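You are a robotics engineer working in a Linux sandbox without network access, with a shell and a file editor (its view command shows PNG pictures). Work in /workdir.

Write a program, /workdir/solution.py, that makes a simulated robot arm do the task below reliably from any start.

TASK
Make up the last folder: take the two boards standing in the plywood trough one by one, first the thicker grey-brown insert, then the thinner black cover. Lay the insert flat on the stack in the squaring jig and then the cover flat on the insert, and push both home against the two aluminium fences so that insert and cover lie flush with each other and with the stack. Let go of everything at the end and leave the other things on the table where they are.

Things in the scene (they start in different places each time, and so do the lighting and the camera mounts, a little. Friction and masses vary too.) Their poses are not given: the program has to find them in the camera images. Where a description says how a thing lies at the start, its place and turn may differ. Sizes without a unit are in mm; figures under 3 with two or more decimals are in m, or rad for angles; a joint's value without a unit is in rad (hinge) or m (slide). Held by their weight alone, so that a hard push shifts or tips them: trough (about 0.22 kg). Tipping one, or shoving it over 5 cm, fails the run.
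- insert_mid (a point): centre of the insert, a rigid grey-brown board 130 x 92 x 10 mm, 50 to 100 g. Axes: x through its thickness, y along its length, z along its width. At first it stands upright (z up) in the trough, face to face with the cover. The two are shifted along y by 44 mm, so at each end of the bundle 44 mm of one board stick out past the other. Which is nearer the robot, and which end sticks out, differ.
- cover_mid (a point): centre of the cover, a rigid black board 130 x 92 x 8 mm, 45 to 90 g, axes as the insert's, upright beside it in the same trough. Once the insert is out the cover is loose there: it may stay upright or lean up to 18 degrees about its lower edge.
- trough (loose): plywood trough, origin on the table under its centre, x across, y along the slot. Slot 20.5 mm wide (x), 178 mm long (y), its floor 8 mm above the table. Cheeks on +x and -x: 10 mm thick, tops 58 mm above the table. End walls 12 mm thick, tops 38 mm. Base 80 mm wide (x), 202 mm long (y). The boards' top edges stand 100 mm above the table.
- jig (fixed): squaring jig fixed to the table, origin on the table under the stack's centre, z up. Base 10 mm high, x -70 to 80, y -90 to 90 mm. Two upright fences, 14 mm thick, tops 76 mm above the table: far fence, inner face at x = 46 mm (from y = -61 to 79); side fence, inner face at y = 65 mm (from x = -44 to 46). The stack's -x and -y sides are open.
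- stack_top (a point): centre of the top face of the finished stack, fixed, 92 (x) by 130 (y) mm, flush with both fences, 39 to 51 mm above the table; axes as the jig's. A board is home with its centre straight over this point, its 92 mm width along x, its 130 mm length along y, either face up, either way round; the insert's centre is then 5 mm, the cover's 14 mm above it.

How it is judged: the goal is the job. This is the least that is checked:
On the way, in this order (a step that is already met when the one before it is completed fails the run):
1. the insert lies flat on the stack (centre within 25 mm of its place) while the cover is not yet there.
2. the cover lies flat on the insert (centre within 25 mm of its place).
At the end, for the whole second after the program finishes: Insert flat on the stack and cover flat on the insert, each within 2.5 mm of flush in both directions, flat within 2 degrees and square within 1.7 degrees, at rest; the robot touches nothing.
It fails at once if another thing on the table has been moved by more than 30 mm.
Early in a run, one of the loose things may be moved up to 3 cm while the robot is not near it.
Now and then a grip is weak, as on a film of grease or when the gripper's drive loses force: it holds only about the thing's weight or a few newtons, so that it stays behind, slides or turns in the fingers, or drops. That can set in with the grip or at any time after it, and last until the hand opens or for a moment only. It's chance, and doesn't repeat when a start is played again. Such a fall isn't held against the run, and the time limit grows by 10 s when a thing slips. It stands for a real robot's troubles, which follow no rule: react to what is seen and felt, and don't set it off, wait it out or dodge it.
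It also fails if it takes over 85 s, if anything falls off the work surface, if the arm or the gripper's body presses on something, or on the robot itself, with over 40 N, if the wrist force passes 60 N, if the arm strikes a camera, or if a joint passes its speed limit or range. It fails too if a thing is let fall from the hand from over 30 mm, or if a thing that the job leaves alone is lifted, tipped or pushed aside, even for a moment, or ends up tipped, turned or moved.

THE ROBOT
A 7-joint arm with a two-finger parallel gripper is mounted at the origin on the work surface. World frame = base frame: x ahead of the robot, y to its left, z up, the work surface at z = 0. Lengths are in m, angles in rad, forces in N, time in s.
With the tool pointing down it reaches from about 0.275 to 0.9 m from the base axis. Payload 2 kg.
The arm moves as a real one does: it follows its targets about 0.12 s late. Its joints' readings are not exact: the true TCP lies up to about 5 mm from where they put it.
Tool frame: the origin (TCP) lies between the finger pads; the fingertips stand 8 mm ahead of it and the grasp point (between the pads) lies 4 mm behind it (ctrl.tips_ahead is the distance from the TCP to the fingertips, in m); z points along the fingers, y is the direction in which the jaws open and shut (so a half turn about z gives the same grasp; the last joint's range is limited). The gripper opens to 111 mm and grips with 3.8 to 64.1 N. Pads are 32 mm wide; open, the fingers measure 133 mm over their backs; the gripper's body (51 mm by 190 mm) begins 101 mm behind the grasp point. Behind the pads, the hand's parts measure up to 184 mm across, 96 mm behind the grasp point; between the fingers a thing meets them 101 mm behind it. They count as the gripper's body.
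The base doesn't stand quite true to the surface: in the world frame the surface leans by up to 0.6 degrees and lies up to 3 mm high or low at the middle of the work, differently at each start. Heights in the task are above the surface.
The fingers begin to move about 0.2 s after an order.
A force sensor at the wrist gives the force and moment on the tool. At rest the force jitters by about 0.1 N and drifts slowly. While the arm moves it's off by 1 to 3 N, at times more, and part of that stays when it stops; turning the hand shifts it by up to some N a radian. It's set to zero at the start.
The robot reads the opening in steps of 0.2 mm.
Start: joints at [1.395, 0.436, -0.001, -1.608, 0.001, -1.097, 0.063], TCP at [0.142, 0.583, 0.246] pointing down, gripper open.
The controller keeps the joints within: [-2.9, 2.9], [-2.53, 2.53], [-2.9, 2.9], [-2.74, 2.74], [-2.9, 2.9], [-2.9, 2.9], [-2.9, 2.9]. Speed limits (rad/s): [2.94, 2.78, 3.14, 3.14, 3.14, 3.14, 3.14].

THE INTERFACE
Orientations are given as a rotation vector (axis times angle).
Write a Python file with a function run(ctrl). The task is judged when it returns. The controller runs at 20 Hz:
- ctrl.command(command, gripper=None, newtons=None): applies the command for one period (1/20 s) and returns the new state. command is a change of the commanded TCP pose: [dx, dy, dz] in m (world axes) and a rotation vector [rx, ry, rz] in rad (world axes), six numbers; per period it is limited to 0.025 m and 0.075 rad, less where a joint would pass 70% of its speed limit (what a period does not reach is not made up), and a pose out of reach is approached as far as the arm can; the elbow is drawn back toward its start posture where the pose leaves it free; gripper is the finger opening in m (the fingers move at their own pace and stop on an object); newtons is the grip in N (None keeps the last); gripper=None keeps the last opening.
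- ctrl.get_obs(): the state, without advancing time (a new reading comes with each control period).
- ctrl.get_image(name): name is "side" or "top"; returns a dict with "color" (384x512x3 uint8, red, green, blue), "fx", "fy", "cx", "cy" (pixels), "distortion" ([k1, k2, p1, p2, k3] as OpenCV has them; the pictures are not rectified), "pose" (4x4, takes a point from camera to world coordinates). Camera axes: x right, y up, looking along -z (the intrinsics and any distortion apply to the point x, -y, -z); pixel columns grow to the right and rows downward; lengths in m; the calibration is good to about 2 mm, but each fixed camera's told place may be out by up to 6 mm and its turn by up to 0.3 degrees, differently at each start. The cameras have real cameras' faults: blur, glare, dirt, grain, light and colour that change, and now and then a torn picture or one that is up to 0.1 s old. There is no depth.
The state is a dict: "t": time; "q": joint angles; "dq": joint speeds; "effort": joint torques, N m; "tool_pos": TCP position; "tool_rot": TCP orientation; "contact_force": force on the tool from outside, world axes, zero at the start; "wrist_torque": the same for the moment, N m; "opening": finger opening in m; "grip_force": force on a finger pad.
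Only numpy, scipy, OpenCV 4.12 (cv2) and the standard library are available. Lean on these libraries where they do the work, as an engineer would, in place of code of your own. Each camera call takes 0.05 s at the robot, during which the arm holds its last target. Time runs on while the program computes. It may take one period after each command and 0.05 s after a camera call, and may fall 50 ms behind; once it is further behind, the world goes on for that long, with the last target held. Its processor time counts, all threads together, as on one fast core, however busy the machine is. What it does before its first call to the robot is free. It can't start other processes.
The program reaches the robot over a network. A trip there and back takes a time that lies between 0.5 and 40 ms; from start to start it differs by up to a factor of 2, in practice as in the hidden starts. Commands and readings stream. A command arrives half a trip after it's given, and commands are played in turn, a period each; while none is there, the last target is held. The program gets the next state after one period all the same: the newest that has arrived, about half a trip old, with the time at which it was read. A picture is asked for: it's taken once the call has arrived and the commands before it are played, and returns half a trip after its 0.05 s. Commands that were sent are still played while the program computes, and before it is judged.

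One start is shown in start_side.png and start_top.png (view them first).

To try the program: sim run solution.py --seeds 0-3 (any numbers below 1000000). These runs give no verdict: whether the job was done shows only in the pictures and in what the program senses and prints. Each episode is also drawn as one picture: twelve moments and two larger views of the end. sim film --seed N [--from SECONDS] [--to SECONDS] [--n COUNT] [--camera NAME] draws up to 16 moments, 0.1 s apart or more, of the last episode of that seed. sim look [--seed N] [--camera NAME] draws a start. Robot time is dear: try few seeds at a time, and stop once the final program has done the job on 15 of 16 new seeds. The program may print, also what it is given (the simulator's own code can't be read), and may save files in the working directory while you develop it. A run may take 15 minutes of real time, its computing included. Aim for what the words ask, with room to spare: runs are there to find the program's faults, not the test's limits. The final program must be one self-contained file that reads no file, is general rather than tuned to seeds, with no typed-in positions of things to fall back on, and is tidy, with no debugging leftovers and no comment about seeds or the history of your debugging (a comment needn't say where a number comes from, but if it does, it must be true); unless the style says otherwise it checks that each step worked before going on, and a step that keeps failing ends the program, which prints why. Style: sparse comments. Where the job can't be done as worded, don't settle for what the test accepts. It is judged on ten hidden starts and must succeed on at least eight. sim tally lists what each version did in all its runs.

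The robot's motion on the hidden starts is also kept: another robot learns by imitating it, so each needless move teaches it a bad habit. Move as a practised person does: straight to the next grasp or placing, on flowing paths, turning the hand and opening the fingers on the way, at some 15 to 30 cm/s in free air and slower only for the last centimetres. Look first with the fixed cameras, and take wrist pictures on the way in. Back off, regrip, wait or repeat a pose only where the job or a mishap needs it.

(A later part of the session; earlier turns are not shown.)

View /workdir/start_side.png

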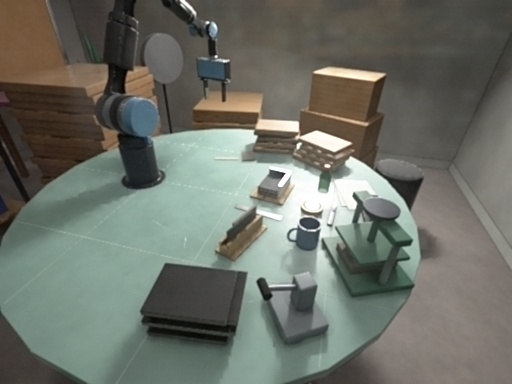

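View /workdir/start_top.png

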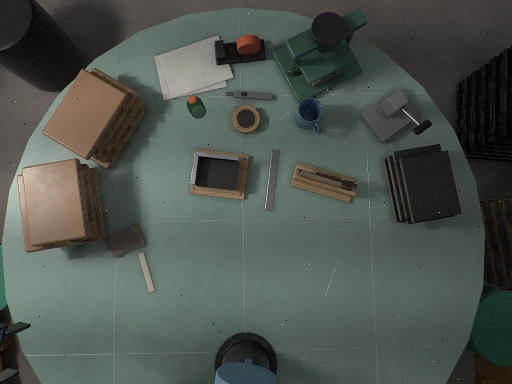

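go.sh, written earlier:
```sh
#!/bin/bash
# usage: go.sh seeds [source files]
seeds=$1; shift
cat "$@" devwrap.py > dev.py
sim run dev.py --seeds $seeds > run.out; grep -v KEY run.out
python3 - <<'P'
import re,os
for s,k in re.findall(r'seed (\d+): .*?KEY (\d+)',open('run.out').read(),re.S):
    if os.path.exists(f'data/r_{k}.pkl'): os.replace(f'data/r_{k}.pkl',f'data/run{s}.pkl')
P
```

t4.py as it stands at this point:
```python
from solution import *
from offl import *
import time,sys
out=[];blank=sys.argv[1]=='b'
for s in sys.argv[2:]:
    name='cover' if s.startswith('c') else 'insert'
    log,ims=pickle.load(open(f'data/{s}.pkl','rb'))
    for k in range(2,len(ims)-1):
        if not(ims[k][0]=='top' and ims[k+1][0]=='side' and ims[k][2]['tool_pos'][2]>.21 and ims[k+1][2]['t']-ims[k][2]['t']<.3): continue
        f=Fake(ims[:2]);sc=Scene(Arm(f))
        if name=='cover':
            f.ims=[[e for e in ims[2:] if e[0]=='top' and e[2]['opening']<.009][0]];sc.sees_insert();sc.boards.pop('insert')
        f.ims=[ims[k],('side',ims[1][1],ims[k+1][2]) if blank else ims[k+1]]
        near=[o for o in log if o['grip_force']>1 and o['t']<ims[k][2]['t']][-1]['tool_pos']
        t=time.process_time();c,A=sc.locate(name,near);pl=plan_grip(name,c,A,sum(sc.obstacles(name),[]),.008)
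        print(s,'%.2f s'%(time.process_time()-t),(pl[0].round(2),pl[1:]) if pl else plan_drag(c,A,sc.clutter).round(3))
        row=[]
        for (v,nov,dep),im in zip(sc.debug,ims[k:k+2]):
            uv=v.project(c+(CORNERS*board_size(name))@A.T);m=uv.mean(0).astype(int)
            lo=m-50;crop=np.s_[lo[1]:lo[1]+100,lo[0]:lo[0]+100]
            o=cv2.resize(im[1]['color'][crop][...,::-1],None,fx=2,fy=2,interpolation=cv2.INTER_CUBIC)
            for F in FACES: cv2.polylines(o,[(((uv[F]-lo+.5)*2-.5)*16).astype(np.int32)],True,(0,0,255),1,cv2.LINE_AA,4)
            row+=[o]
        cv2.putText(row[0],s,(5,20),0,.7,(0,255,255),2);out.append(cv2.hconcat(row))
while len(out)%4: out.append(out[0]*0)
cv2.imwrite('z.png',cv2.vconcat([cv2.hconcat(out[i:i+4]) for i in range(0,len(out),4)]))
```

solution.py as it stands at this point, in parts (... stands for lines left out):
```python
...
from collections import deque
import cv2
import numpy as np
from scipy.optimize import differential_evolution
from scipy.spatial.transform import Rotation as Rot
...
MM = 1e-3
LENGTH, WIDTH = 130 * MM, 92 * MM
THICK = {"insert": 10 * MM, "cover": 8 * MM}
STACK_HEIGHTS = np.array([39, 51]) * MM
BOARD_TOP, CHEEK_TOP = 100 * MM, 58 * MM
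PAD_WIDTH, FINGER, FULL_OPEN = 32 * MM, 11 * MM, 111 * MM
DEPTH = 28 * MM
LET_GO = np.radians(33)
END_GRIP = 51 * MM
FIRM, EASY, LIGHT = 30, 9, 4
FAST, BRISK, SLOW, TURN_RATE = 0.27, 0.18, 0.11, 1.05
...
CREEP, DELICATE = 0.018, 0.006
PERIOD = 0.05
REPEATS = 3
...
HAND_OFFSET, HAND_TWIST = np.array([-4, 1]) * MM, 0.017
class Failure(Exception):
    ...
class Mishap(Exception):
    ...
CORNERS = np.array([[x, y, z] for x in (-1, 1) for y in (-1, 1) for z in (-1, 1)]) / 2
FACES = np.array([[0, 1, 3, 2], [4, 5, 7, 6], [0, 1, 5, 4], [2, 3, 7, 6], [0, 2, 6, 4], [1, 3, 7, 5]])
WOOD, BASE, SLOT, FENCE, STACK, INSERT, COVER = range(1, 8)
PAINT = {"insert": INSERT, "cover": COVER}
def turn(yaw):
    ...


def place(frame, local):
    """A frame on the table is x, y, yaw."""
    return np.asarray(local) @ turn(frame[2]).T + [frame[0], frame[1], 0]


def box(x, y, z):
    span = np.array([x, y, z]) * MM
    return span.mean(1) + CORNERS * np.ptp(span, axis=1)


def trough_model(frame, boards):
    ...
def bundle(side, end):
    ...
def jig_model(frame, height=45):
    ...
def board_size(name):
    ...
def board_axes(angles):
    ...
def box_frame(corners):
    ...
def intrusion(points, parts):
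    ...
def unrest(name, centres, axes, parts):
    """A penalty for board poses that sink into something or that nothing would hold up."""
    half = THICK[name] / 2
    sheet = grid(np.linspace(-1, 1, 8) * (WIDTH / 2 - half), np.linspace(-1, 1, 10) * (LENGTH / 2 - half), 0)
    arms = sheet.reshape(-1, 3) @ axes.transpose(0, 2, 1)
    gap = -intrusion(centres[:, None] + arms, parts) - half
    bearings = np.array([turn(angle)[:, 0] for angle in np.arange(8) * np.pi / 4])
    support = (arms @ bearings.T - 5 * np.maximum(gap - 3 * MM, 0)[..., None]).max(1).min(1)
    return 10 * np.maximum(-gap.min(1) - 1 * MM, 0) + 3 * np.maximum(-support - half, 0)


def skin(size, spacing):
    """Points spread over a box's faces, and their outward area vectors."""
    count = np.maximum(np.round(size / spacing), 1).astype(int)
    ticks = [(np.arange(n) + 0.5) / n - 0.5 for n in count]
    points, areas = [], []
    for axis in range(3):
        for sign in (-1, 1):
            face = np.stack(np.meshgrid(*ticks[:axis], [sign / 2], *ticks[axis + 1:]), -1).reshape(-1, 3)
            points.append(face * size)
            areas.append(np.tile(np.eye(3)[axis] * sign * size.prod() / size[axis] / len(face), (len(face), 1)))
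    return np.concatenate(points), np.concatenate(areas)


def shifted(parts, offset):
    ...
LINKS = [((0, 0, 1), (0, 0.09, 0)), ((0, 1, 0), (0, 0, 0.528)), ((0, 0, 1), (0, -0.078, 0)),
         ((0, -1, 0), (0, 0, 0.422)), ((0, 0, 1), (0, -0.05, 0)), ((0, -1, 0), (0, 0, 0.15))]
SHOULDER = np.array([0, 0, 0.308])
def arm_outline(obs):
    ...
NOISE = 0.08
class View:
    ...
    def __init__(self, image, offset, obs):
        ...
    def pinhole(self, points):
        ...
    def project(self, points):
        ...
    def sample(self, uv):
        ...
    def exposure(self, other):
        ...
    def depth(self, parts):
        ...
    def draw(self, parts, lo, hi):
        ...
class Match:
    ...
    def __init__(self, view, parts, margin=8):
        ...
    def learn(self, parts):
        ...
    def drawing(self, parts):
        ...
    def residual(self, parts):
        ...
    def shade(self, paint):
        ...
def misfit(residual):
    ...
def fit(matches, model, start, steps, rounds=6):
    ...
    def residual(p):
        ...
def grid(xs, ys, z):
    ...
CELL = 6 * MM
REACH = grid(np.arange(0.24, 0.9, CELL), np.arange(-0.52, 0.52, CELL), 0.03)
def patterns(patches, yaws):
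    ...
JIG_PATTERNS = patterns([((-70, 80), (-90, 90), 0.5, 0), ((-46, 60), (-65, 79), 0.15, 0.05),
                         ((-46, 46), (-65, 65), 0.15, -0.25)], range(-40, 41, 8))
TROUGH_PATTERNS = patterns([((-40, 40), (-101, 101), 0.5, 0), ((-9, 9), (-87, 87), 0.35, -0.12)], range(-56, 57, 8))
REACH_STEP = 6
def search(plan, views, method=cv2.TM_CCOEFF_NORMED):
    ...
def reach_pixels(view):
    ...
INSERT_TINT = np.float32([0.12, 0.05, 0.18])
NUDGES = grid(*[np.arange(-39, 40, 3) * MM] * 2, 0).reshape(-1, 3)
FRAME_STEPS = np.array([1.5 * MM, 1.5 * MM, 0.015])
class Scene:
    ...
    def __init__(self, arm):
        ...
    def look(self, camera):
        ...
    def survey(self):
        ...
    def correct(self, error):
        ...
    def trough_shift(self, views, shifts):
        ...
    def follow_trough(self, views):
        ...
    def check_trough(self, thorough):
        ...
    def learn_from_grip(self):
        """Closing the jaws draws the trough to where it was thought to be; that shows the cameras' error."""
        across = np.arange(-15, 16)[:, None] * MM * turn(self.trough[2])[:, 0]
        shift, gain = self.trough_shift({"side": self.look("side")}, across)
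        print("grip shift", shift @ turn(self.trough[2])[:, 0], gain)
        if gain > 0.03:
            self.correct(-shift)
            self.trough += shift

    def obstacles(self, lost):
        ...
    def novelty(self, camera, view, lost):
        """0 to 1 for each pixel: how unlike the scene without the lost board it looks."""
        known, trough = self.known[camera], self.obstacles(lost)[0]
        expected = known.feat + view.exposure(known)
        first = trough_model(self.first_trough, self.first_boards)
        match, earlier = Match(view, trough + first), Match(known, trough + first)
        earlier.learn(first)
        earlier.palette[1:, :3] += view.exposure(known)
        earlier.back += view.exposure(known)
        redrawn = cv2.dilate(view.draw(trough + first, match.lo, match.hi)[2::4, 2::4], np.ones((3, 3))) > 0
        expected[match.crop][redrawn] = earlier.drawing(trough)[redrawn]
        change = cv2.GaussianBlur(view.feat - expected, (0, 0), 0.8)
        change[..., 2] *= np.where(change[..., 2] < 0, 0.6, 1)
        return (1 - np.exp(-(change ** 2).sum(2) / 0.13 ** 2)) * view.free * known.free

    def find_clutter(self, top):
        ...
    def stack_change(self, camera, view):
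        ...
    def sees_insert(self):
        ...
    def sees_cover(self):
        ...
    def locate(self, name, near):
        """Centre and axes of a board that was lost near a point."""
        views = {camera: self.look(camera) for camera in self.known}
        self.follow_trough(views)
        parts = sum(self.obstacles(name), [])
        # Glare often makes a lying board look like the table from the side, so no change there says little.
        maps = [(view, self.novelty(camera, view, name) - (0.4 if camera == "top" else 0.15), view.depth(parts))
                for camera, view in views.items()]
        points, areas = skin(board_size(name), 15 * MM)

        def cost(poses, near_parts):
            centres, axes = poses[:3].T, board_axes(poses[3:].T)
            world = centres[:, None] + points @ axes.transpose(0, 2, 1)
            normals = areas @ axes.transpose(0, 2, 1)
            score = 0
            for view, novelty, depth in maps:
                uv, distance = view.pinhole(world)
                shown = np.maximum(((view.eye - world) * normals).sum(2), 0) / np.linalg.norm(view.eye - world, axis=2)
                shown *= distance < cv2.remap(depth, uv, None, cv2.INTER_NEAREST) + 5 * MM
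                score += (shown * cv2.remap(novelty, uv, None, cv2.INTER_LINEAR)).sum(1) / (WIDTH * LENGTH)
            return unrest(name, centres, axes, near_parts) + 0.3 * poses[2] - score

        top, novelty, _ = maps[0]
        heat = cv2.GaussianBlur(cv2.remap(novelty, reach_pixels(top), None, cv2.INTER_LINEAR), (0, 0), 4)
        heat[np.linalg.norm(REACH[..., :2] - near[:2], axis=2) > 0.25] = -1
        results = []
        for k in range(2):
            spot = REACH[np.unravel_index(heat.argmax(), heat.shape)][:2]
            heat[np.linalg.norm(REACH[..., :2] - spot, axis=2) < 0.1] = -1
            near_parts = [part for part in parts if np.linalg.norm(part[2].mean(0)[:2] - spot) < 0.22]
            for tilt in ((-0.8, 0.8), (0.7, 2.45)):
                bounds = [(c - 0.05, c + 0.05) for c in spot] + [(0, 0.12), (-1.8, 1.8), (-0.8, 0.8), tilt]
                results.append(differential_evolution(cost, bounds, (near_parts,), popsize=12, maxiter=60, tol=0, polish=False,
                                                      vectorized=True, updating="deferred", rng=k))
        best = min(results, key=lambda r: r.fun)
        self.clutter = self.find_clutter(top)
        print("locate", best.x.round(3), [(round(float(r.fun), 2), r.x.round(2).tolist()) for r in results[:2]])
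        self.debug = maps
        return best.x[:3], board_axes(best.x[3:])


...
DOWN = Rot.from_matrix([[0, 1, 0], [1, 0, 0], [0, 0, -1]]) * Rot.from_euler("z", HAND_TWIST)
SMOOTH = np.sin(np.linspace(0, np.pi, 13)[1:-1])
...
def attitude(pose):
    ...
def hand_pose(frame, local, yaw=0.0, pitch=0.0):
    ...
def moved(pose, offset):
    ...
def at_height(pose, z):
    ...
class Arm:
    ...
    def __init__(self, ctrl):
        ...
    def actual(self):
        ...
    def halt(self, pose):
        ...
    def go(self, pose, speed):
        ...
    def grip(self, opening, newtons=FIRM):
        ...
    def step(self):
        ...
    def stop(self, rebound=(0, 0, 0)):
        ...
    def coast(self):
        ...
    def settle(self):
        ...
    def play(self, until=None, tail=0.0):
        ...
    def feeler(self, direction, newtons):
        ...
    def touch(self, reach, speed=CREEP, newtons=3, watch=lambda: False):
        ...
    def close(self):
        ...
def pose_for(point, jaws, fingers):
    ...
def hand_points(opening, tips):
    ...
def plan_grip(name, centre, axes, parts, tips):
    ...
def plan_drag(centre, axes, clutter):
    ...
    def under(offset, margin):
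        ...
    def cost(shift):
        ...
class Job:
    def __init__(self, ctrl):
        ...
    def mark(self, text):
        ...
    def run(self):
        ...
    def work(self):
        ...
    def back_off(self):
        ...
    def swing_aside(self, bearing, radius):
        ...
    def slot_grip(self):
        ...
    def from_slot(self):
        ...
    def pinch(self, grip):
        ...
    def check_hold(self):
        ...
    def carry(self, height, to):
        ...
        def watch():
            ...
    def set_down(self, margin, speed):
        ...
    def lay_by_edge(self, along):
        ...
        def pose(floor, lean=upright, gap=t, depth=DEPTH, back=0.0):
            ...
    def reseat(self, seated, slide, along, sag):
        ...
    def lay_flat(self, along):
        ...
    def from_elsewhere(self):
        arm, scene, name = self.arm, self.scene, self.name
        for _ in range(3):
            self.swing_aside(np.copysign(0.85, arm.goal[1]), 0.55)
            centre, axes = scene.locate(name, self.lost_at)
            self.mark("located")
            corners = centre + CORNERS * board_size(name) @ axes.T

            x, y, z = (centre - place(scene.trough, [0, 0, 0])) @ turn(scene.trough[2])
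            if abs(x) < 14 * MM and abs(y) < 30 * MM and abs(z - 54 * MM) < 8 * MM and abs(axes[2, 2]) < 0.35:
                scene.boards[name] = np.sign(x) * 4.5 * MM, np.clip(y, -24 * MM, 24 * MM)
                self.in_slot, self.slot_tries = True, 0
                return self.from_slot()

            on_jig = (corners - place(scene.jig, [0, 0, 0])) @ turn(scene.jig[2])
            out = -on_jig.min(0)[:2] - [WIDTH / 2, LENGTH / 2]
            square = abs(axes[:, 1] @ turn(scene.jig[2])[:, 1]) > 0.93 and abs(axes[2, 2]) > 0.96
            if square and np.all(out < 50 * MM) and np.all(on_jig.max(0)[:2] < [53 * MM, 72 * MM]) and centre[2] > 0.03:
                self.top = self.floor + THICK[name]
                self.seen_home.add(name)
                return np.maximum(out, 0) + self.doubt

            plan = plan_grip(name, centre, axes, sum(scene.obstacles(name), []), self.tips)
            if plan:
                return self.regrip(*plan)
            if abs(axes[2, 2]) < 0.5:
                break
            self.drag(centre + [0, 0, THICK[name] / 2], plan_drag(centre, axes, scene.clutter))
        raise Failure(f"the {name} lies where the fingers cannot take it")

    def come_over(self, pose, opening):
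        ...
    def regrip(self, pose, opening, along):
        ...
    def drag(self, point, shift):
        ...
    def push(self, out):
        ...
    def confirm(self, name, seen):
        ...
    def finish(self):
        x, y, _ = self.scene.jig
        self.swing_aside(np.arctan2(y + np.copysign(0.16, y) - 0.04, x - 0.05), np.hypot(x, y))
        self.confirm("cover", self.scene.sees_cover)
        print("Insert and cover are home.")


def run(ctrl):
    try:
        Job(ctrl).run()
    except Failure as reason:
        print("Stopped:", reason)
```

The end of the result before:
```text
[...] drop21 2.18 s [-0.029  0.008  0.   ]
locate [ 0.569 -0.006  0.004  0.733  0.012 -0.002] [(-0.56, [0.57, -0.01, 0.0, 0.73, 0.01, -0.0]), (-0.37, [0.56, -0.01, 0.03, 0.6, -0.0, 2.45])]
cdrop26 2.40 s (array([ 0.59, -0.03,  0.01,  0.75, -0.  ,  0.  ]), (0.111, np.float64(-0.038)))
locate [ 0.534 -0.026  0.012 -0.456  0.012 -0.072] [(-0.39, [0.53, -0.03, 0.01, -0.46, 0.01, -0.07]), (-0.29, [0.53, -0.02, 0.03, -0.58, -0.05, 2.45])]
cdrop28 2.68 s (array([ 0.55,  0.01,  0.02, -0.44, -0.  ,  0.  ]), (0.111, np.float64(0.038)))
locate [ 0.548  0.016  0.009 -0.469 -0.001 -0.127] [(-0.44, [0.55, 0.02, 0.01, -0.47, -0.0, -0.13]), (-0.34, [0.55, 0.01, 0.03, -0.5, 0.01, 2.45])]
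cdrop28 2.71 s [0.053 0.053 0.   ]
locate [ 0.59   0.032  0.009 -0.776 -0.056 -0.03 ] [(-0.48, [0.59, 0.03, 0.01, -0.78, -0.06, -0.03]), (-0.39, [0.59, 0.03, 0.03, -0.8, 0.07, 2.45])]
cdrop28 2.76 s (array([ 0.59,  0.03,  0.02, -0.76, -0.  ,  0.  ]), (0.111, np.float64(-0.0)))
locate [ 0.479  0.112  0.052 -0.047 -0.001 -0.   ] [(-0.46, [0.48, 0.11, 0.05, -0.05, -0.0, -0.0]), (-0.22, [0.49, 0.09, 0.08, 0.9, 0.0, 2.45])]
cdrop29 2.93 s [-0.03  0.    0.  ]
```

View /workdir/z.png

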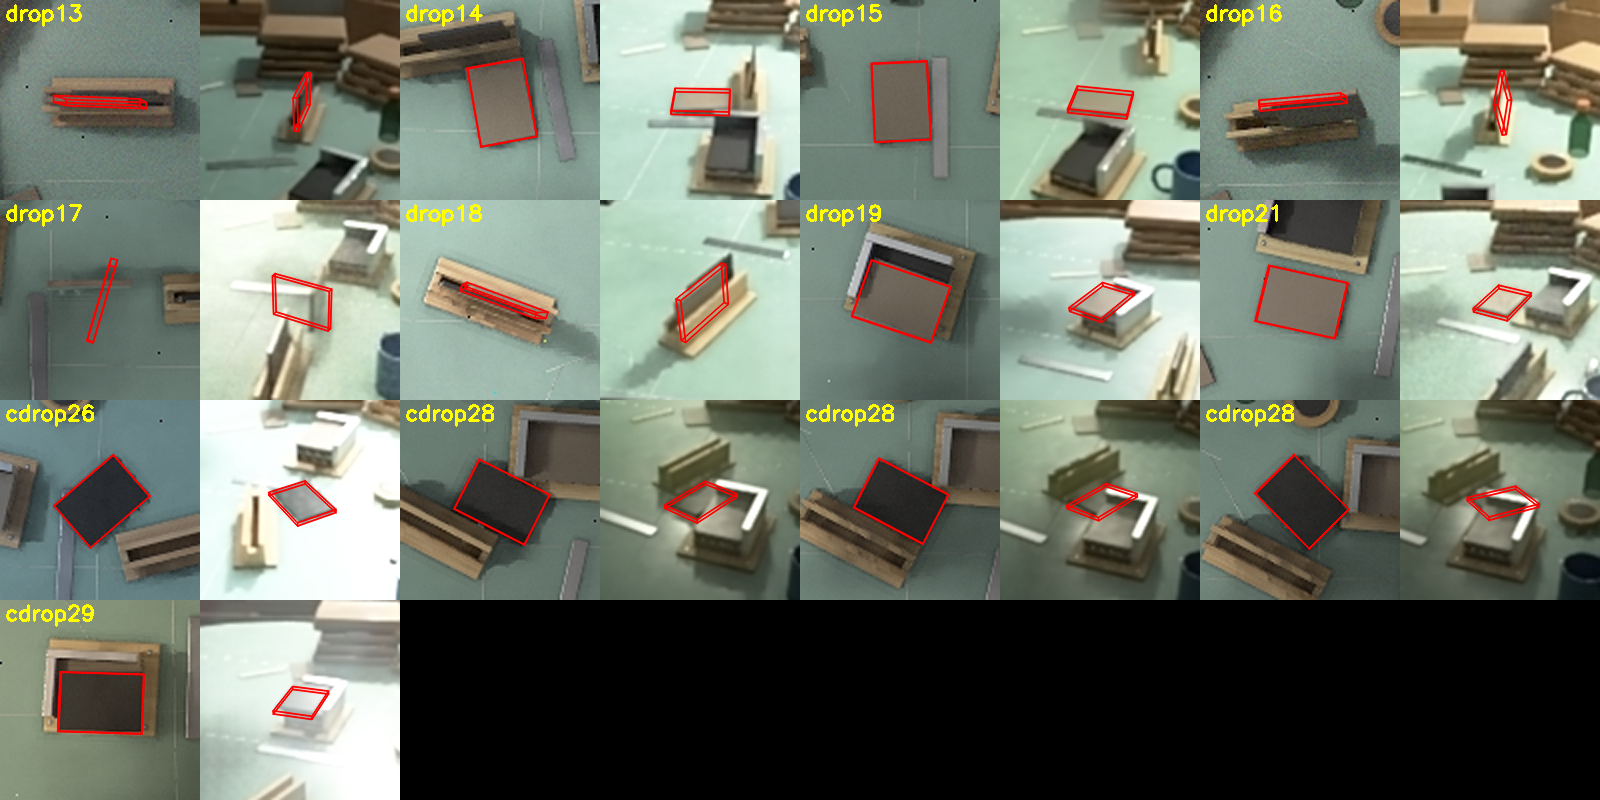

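```bash
cd /workdir; python3 - <<'E'
s=open('solution.py').read()
def rep(a,b):
    global s
    assert s.count(a)==1,(s.count(a),a)
    s=s.replace(a,b)
def between(a,b,new):
    global s
    i=s.index(a);j=s.index(b,i);s=s[:i]+new+s[j:]
between("        # Glare often makes","        points, areas",'''        maps = [(view, self.novelty(camera, view, name), view.depth(parts)) for camera, view in views.items()]
''')
rep('''        return (1 - np.exp(-(change ** 2).sum(2) / 0.13 ** 2)) * view.free * known.free
''','''        novelty = 1 - np.exp(-(change ** 2).sum(2) / 0.13 ** 2)
        # From the side, glare can make a board look like the table, so only local contrast counts.
        usual = 0.35 if camera == "top" else 0.1 + cv2.GaussianBlur(novelty, (0, 0), 12)
        return (novelty - usual) * view.free * known.free
''')
rep('"""0 to 1 for each pixel: how unlike the scene without the lost board it looks."""','"""Positive where a pixel is unlike the scene without the lost board, negative where it is like it."""')
rep("- 5 * np.maximum(gap - 3 * MM, 0)","- 12 * np.maximum(gap - 3 * MM, 0)")
rep("+ 3 * np.maximum(-support - half, 0)","+ 3 * np.clip(-support - half, 0, 0.04) + 0.3 * np.maximum(-support, 0)")
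open('solution.py','w').write(s)
E
export OMP_NUM_THREADS=1; python3 t4.py b drop14 drop15 drop19 drop21 cdrop26 | grep locate | cut -c1-75; echo;  python3 t4.py n drop13 drop14 drop15 drop16 drop17 drop18 drop19 drop21 cdrop26 cdrop28 cdrop29 run17 | grep locate | cut -c1-175
```

View /workdir/z.png

```text
locate [ 0.507  0.064  0.008  1.796 -0.     0.091] [(-0.51, [0.51, 0.06, 0.
locate [ 0.537  0.028  0.009  1.656 -0.005  0.103] [(-0.51, [0.54, 0.03, 0.
locate [ 0.474  0.098  0.056 -0.32  -0.    -0.436] [(-0.25, [0.47, 0.1, 0.0
locate [ 0.519  0.185  0.008 -0.23  -0.    -0.084] [(-0.53, [0.52, 0.19, 0.
locate [ 0.568 -0.007  0.008  0.73  -0.07   0.027] [(-0.43, [0.57, -0.01, 0

locate [ 0.59   0.228  0.06  -0.044  0.085  1.552] [(0.05, [0.59, 0.24, 0.03, -0.02, -0.06, -0.51]), (-0.05, [0.59, 0.23, 0.06, -0.04, 0.08, 1.55])]
locate [ 0.508  0.064  0.004 -1.364  0.004  0.006] [(-0.75, [0.51, 0.06, 0.0, -1.36, 0.0, 0.01]), (-0.56, [0.51, 0.06, 0.03, 1.8, -0.01, 2.45])]
locate [ 5.380e-01  2.800e-02  5.000e-03 -1.494e+00  1.000e-03 -1.400e-02] [(-0.77, [0.54, 0.03, 0.0, -1.49, 0.0, -0.01]), (-0.55, [0.54, 0.02, 0.03, 1.79, -0.0, 2.45])]
locate [0.59  0.194 0.088 0.086 0.128 1.369] [(0.0, [0.58, 0.17, 0.11, 0.48, 0.71, 0.79]), (-0.07, [0.59, 0.19, 0.09, 0.09, 0.13, 1.37])]
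locate [ 0.59  -0.061  0.045  0.021 -0.     1.554] [(-0.02, [0.58, -0.06, 0.04, 0.36, 0.03, 0.8]), (-0.1, [0.59, -0.06, 0.05, 0.02, -0.0, 1.55])]
locate [ 0.376 -0.491  0.033 -1.176 -0.    -0.797] [(0.02, [0.38, -0.49, 0.03, -1.18, -0.0, -0.8]), (0.02, [0.35, -0.55, 0.04, 0.29, 0.0, 2.02])]
locate [ 0.462  0.103  0.055 -0.309  0.079 -0.089] [(-0.43, [0.46, 0.1, 0.06, -0.31, 0.08, -0.09]), (-0.34, [0.48, 0.09, 0.07, -0.36, -0.0, 0.83])]
locate [ 0.519  0.185  0.004 -0.237  0.001 -0.001] [(-0.67, [0.52, 0.19, 0.0, -0.24, 0.0, -0.0]), (-0.49, [0.52, 0.18, 0.03, -0.39, -0.0, 0.7])]
locate [ 0.569 -0.007  0.004  0.732  0.003  0.014] [(-0.56, [0.57, -0.01, 0.0, 0.73, 0.0, 0.01]), (-0.36, [0.56, -0.01, 0.03, 0.4, -0.01, 2.45])]
locate [ 0.535 -0.025  0.011 -0.429 -0.056 -0.098] [(-0.4, [0.53, -0.02, 0.01, -0.43, -0.06, -0.1]), (-0.32, [0.53, -0.03, 0.03, -0.56, -0.05, 2.45])]
locate [ 0.547  0.016  0.009 -0.472 -0.052 -0.055] [(-0.46, [0.55, 0.02, 0.01, -0.47, -0.05, -0.05]), (-0.36, [0.55, 0.01, 0.03, -0.53, -0.01, 2.45])]
locate [ 0.59   0.031  0.009 -0.812 -0.034 -0.077] [(-0.52, [0.59, 0.03, 0.01, -0.81, -0.03, -0.08]), (-0.42, [0.59, 0.03, 0.03, -0.81, 0.04, 2.45])]
locate [ 0.479  0.112  0.052 -0.045 -0.001 -0.001] [(-0.46, [0.48, 0.11, 0.05, -0.04, -0.0, -0.0]), (-0.32, [0.47, 0.11, 0.06, -0.06, -0.0, 2.45])]
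locate [ 0.596 -0.075  0.045  0.043 -0.002  1.582] [(0.04, [0.59, -0.08, 0.03, 0.37, 0.0, 0.8]), (-0.11, [0.6, -0.07, 0.05, 0.04, -0.0, 1.58])]
```

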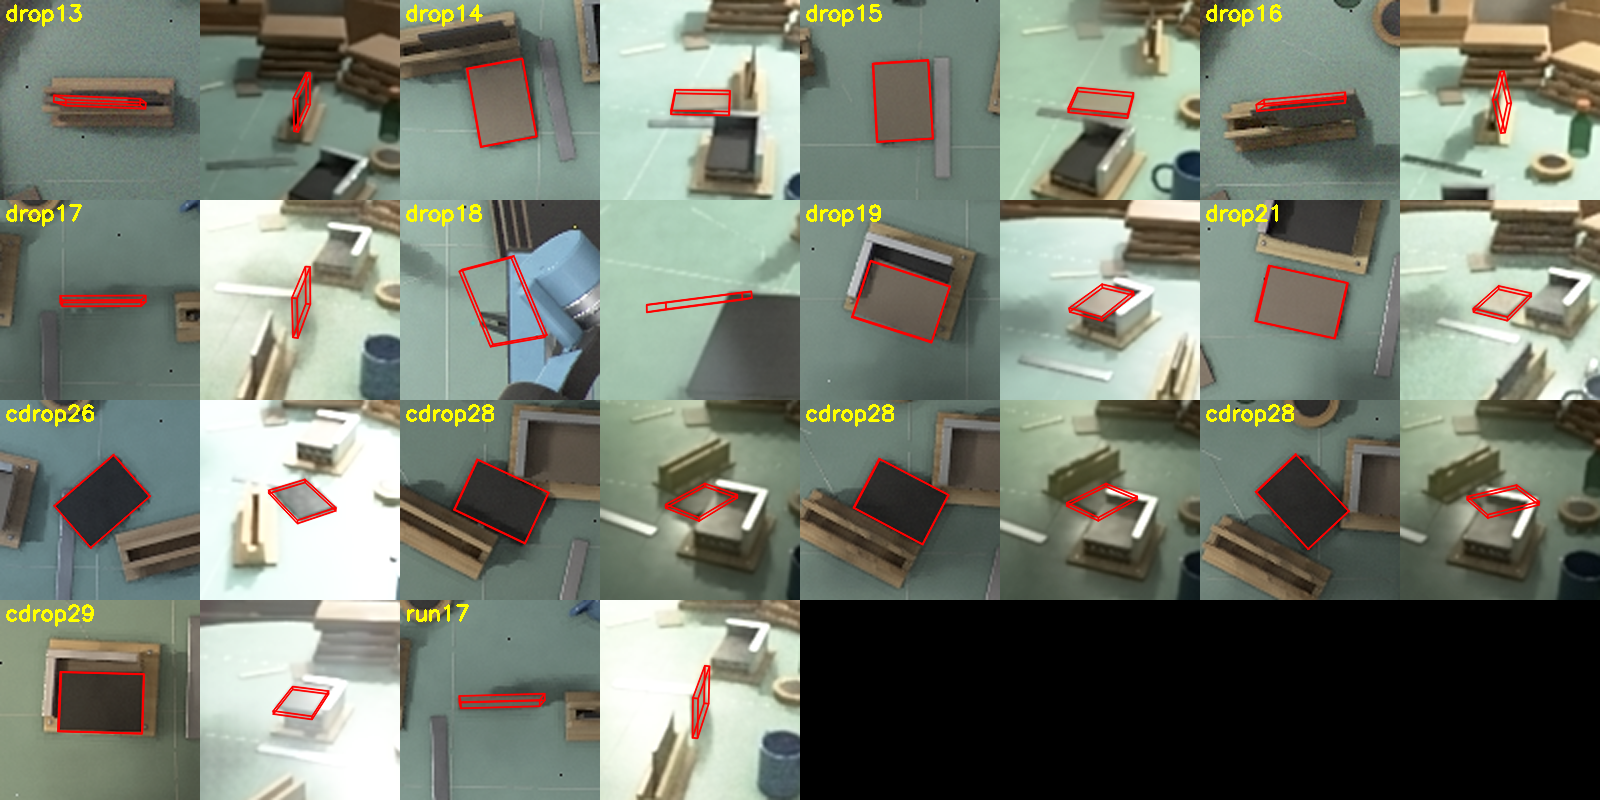

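```bash
cd /workdir; python3 - <<'E'
s=open('solution.py').read()
def rep(a,b):
    global s
    assert s.count(a)==1,(s.count(a),a)
    s=s.replace(a,b)
def between(a,b,new):
    global s
    i=s.index(a);j=s.index(b,i);s=s[:i]+new+s[j:]
rep("cv2.remap(novelty, reach_pixels(top)","cv2.remap(np.maximum(novelty, 0), reach_pixels(top)")
rep('''        return best.x[:3], board_axes(best.x[3:])
''','''        if best.fun > -0.02:
            raise Failure(f"the {name} was lost and cannot be found in the pictures")
        centre, axes = best.x[:3], board_axes(best.x[3:])
        x, y, z = to_frame(self.trough, centre)
        if abs(x) < 14 * MM and abs(y) < 32 * MM and abs(z - 54 * MM) < 9 * MM and abs(axes[2, 2]) < 0.35:
            return self.find_in_slot(name, views)
        return centre, axes

    def find_in_slot(self, name, views):
        matches = [Match(view, trough_model(self.trough, self.first_boards)) for view in views.values()]
        options = [{**self.boards, name: (self.first_boards[name][0], y)} for y in np.arange(-24, 25, 3) * MM]
        self.boards = min(options, key=lambda boards: fit(matches, lambda _: trough_model(self.trough, boards), [], [], 0)[1])
        print("slot", self.boards)
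''')
rep('"""Centre and axes of a board that was lost near a point."""','"""Centre and axes of a board that was lost near a point; None if it stands in the slot."""')
rep('''def box(x, y, z):''','''def to_frame(frame, points):
    return (points - [frame[0], frame[1], 0]) @ turn(frame[2])


def box(x, y, z):''')
between("            centre, axes = scene.locate(name, self.lost_at)","            out = -on_jig",'''            found = scene.locate(name, self.lost_at)
            self.mark("located")
            if found is None:
                self.in_slot, self.slot_tries = True, 0
                return self.from_slot()

            centre, axes = found
            on_jig = to_frame(scene.jig, centre + CORNERS * board_size(name) @ axes.T)
''')
open('solution.py','w').write(s)
w=open('devwrap.py').read()
w=w.replace("def run(ctrl):",'''if isinstance(FAULT, (int, float)):
    ROLL, FAULT = FAULT, None
    _sg = Job.slot_grip

    def _rolled(self):
        g, along = _sg(self)
        if along:
            g[5] = -np.sign(along) * np.radians(ROLL)
            g[:3] += turn(g[3])[:, 1] * np.sign(along) * -0.004 * np.sin(np.radians(ROLL)) + [0, 0, 0.004 * (1 - np.cos(np.radians(ROLL)))]
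        return g, along
    Job.slot_grip = _rolled


def run(ctrl):''')
open('devwrap.py','w').write(w)
E
sed -i 's/t=time.process_time();c,A=sc.locate(name,near);/t=time.process_time();r=sc.locate(name,near)\n        if r is None: continue\n        c,A=r;/' t4.py; python3 t4.py n drop13 drop18 drop15 | grep -e slot -e locate | cut -c1-120
./go.sh 7 18 | grep -v -e survey -e "^    shift" -e drawn -e refit -e "grip shift"; ./go.sh 10 38 | grep -v -e survey -e "^    shift" -e drawn -e refit -e "grip shift"
```

```text
locate [ 0.59   0.228  0.06  -0.044  0.085  1.555] [(0.05, [0.61, 0.23, 0.11, -0.42, -0.8, 0.8]), (-0.05, [0.59, 0.23, 0
slot {'insert': (-0.0045000000000000005, np.float64(0.021)), 'cover': (0.0055, -0.022)}
locate [ 0.497 -0.227  0.053 -0.33   0.006  1.57 ] [(0.07, [0.49, -0.24, 0.07, -0.82, 0.8, -0.8]), (-0.11, [0.5, -0.24, 
slot {'insert': (0.0045000000000000005, np.float64(-0.021)), 'cover': (-0.0055, 0.022)}
locate [ 5.380e-01  2.800e-02  5.000e-03 -1.494e+00  1.000e-03 -1.400e-02] [(-0.77, [0.54, 0.03, 0.0, -1.49, 0.0, -0.01]
seed 7: ran (32.45 s, 0.42 s of it while the program computed)
  peaks (forces smoothed over 0.04 s; joint_speed as a share of its limit): {'wrist_N': 12.57, 'joint_speed': 0.68}
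  printed:
    4.50 closed open 0.0100 gf 29.9 [-0.5  0.1  3.7]
    8.22 touch 0.0703 open 0.0101 gf 9.1 [-3.2 -0.8  9.7]
    8.22 reseat 13 open 0.0101 gf 9.1 [-3.2 -0.8  9.7]
    9.47 reseated open 0.0100 gf 4.0 [-0.3 -0.2  0.1]
    10.32 release open 0.0165 gf 4.7 [-0.7  0.7  5.2]
    11.12 laid open 0.0549 gf 0.0 [-0.1  0.5 -0.6]
    14.12 axis -0.4 open 0.0780 gf 2.7 [-5.2 -1.6  3.2]
    15.32 axis -0.6 open 0.0780 gf 1.8 [ 0.3 -3.8 -1.3]
    20.16 closed open 0.0080 gf 30.0 [-0.3  0.1 -0.3]
    insert change [0.07334527 0.04478474 0.14490509]
    23.68 touch 0.0577 open 0.0080 gf 9.0 [-1.9  0.5  9.8]
    24.52 release open 0.0175 gf 4.7 [ 0.2 -0.2  2.6]
    25.32 laid open 0.0549 gf 0.0 [0.  0.4 0. ]
    28.12 axis 0.0 open 0.0780 gf 1.6 [-3.3 -1.5  1.6]
    28.93 axis 0.0 open 0.0780 gf 1.9 [-0.2 -4.2 -1.1]
    cover change [-0.07633278 -0.04377208 -0.14922905]
    Insert and cover are home.
1 run
seed 10: ran (34.65 s, 0.15 s of it while the program computed)
  peaks (forces smoothed over 0.04 s; joint_speed as a share of its limit): {'wrist_N': 11.48, 'joint_speed': 0.52}
  printed:
    6.02 closed open 0.0100 gf 30.0 [-0.2  0.1 -0.1]
    9.29 touch 0.0952 open 0.0105 gf 9.2 [-1.5 -2.6  8. ]
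    9.29 reseat 34 open 0.0105 gf 9.2 [-1.5 -2.6  8. ]
    12.29 reseated open 0.0100 gf 4.0 [ 0.2 -0.8  0.2]
    13.14 release open 0.0199 gf 4.9 [0.7 0.5 2.2]
    13.94 laid open 0.0549 gf 0.0 [ 0.2 -0.2 -0.1]
    16.89 axis -0.1 open 0.0780 gf 2.1 [-4.5 -1.   2. ]
    18.14 axis -0.7 open 0.0780 gf 2.7 [ 1.1 -5.4 -1.3]
    22.48 closed open 0.0080 gf 30.0 [-0.1 -0.4 -0.5]
    insert change [0.06738479 0.04484417 0.14957935]
    25.76 touch 0.0614 open 0.0080 gf 9.0 [-2.  -1.9  7.3]
    26.61 release open 0.0165 gf 5.4 [-0.9 -0.5  4.6]
    27.41 laid open 0.0549 gf 0.0 [-0.2 -0.  -0.9]
    30.21 axis -0.0 open 0.0780 gf 2.3 [-4.5 -1.1  2.5]
    31.01 axis -0.1 open 0.0780 gf 2.2 [ 0.8 -3.7 -0.3]
    cover change [-0.06903429 -0.04422496 -0.15772414]
    Insert and cover are home.
1 run
```

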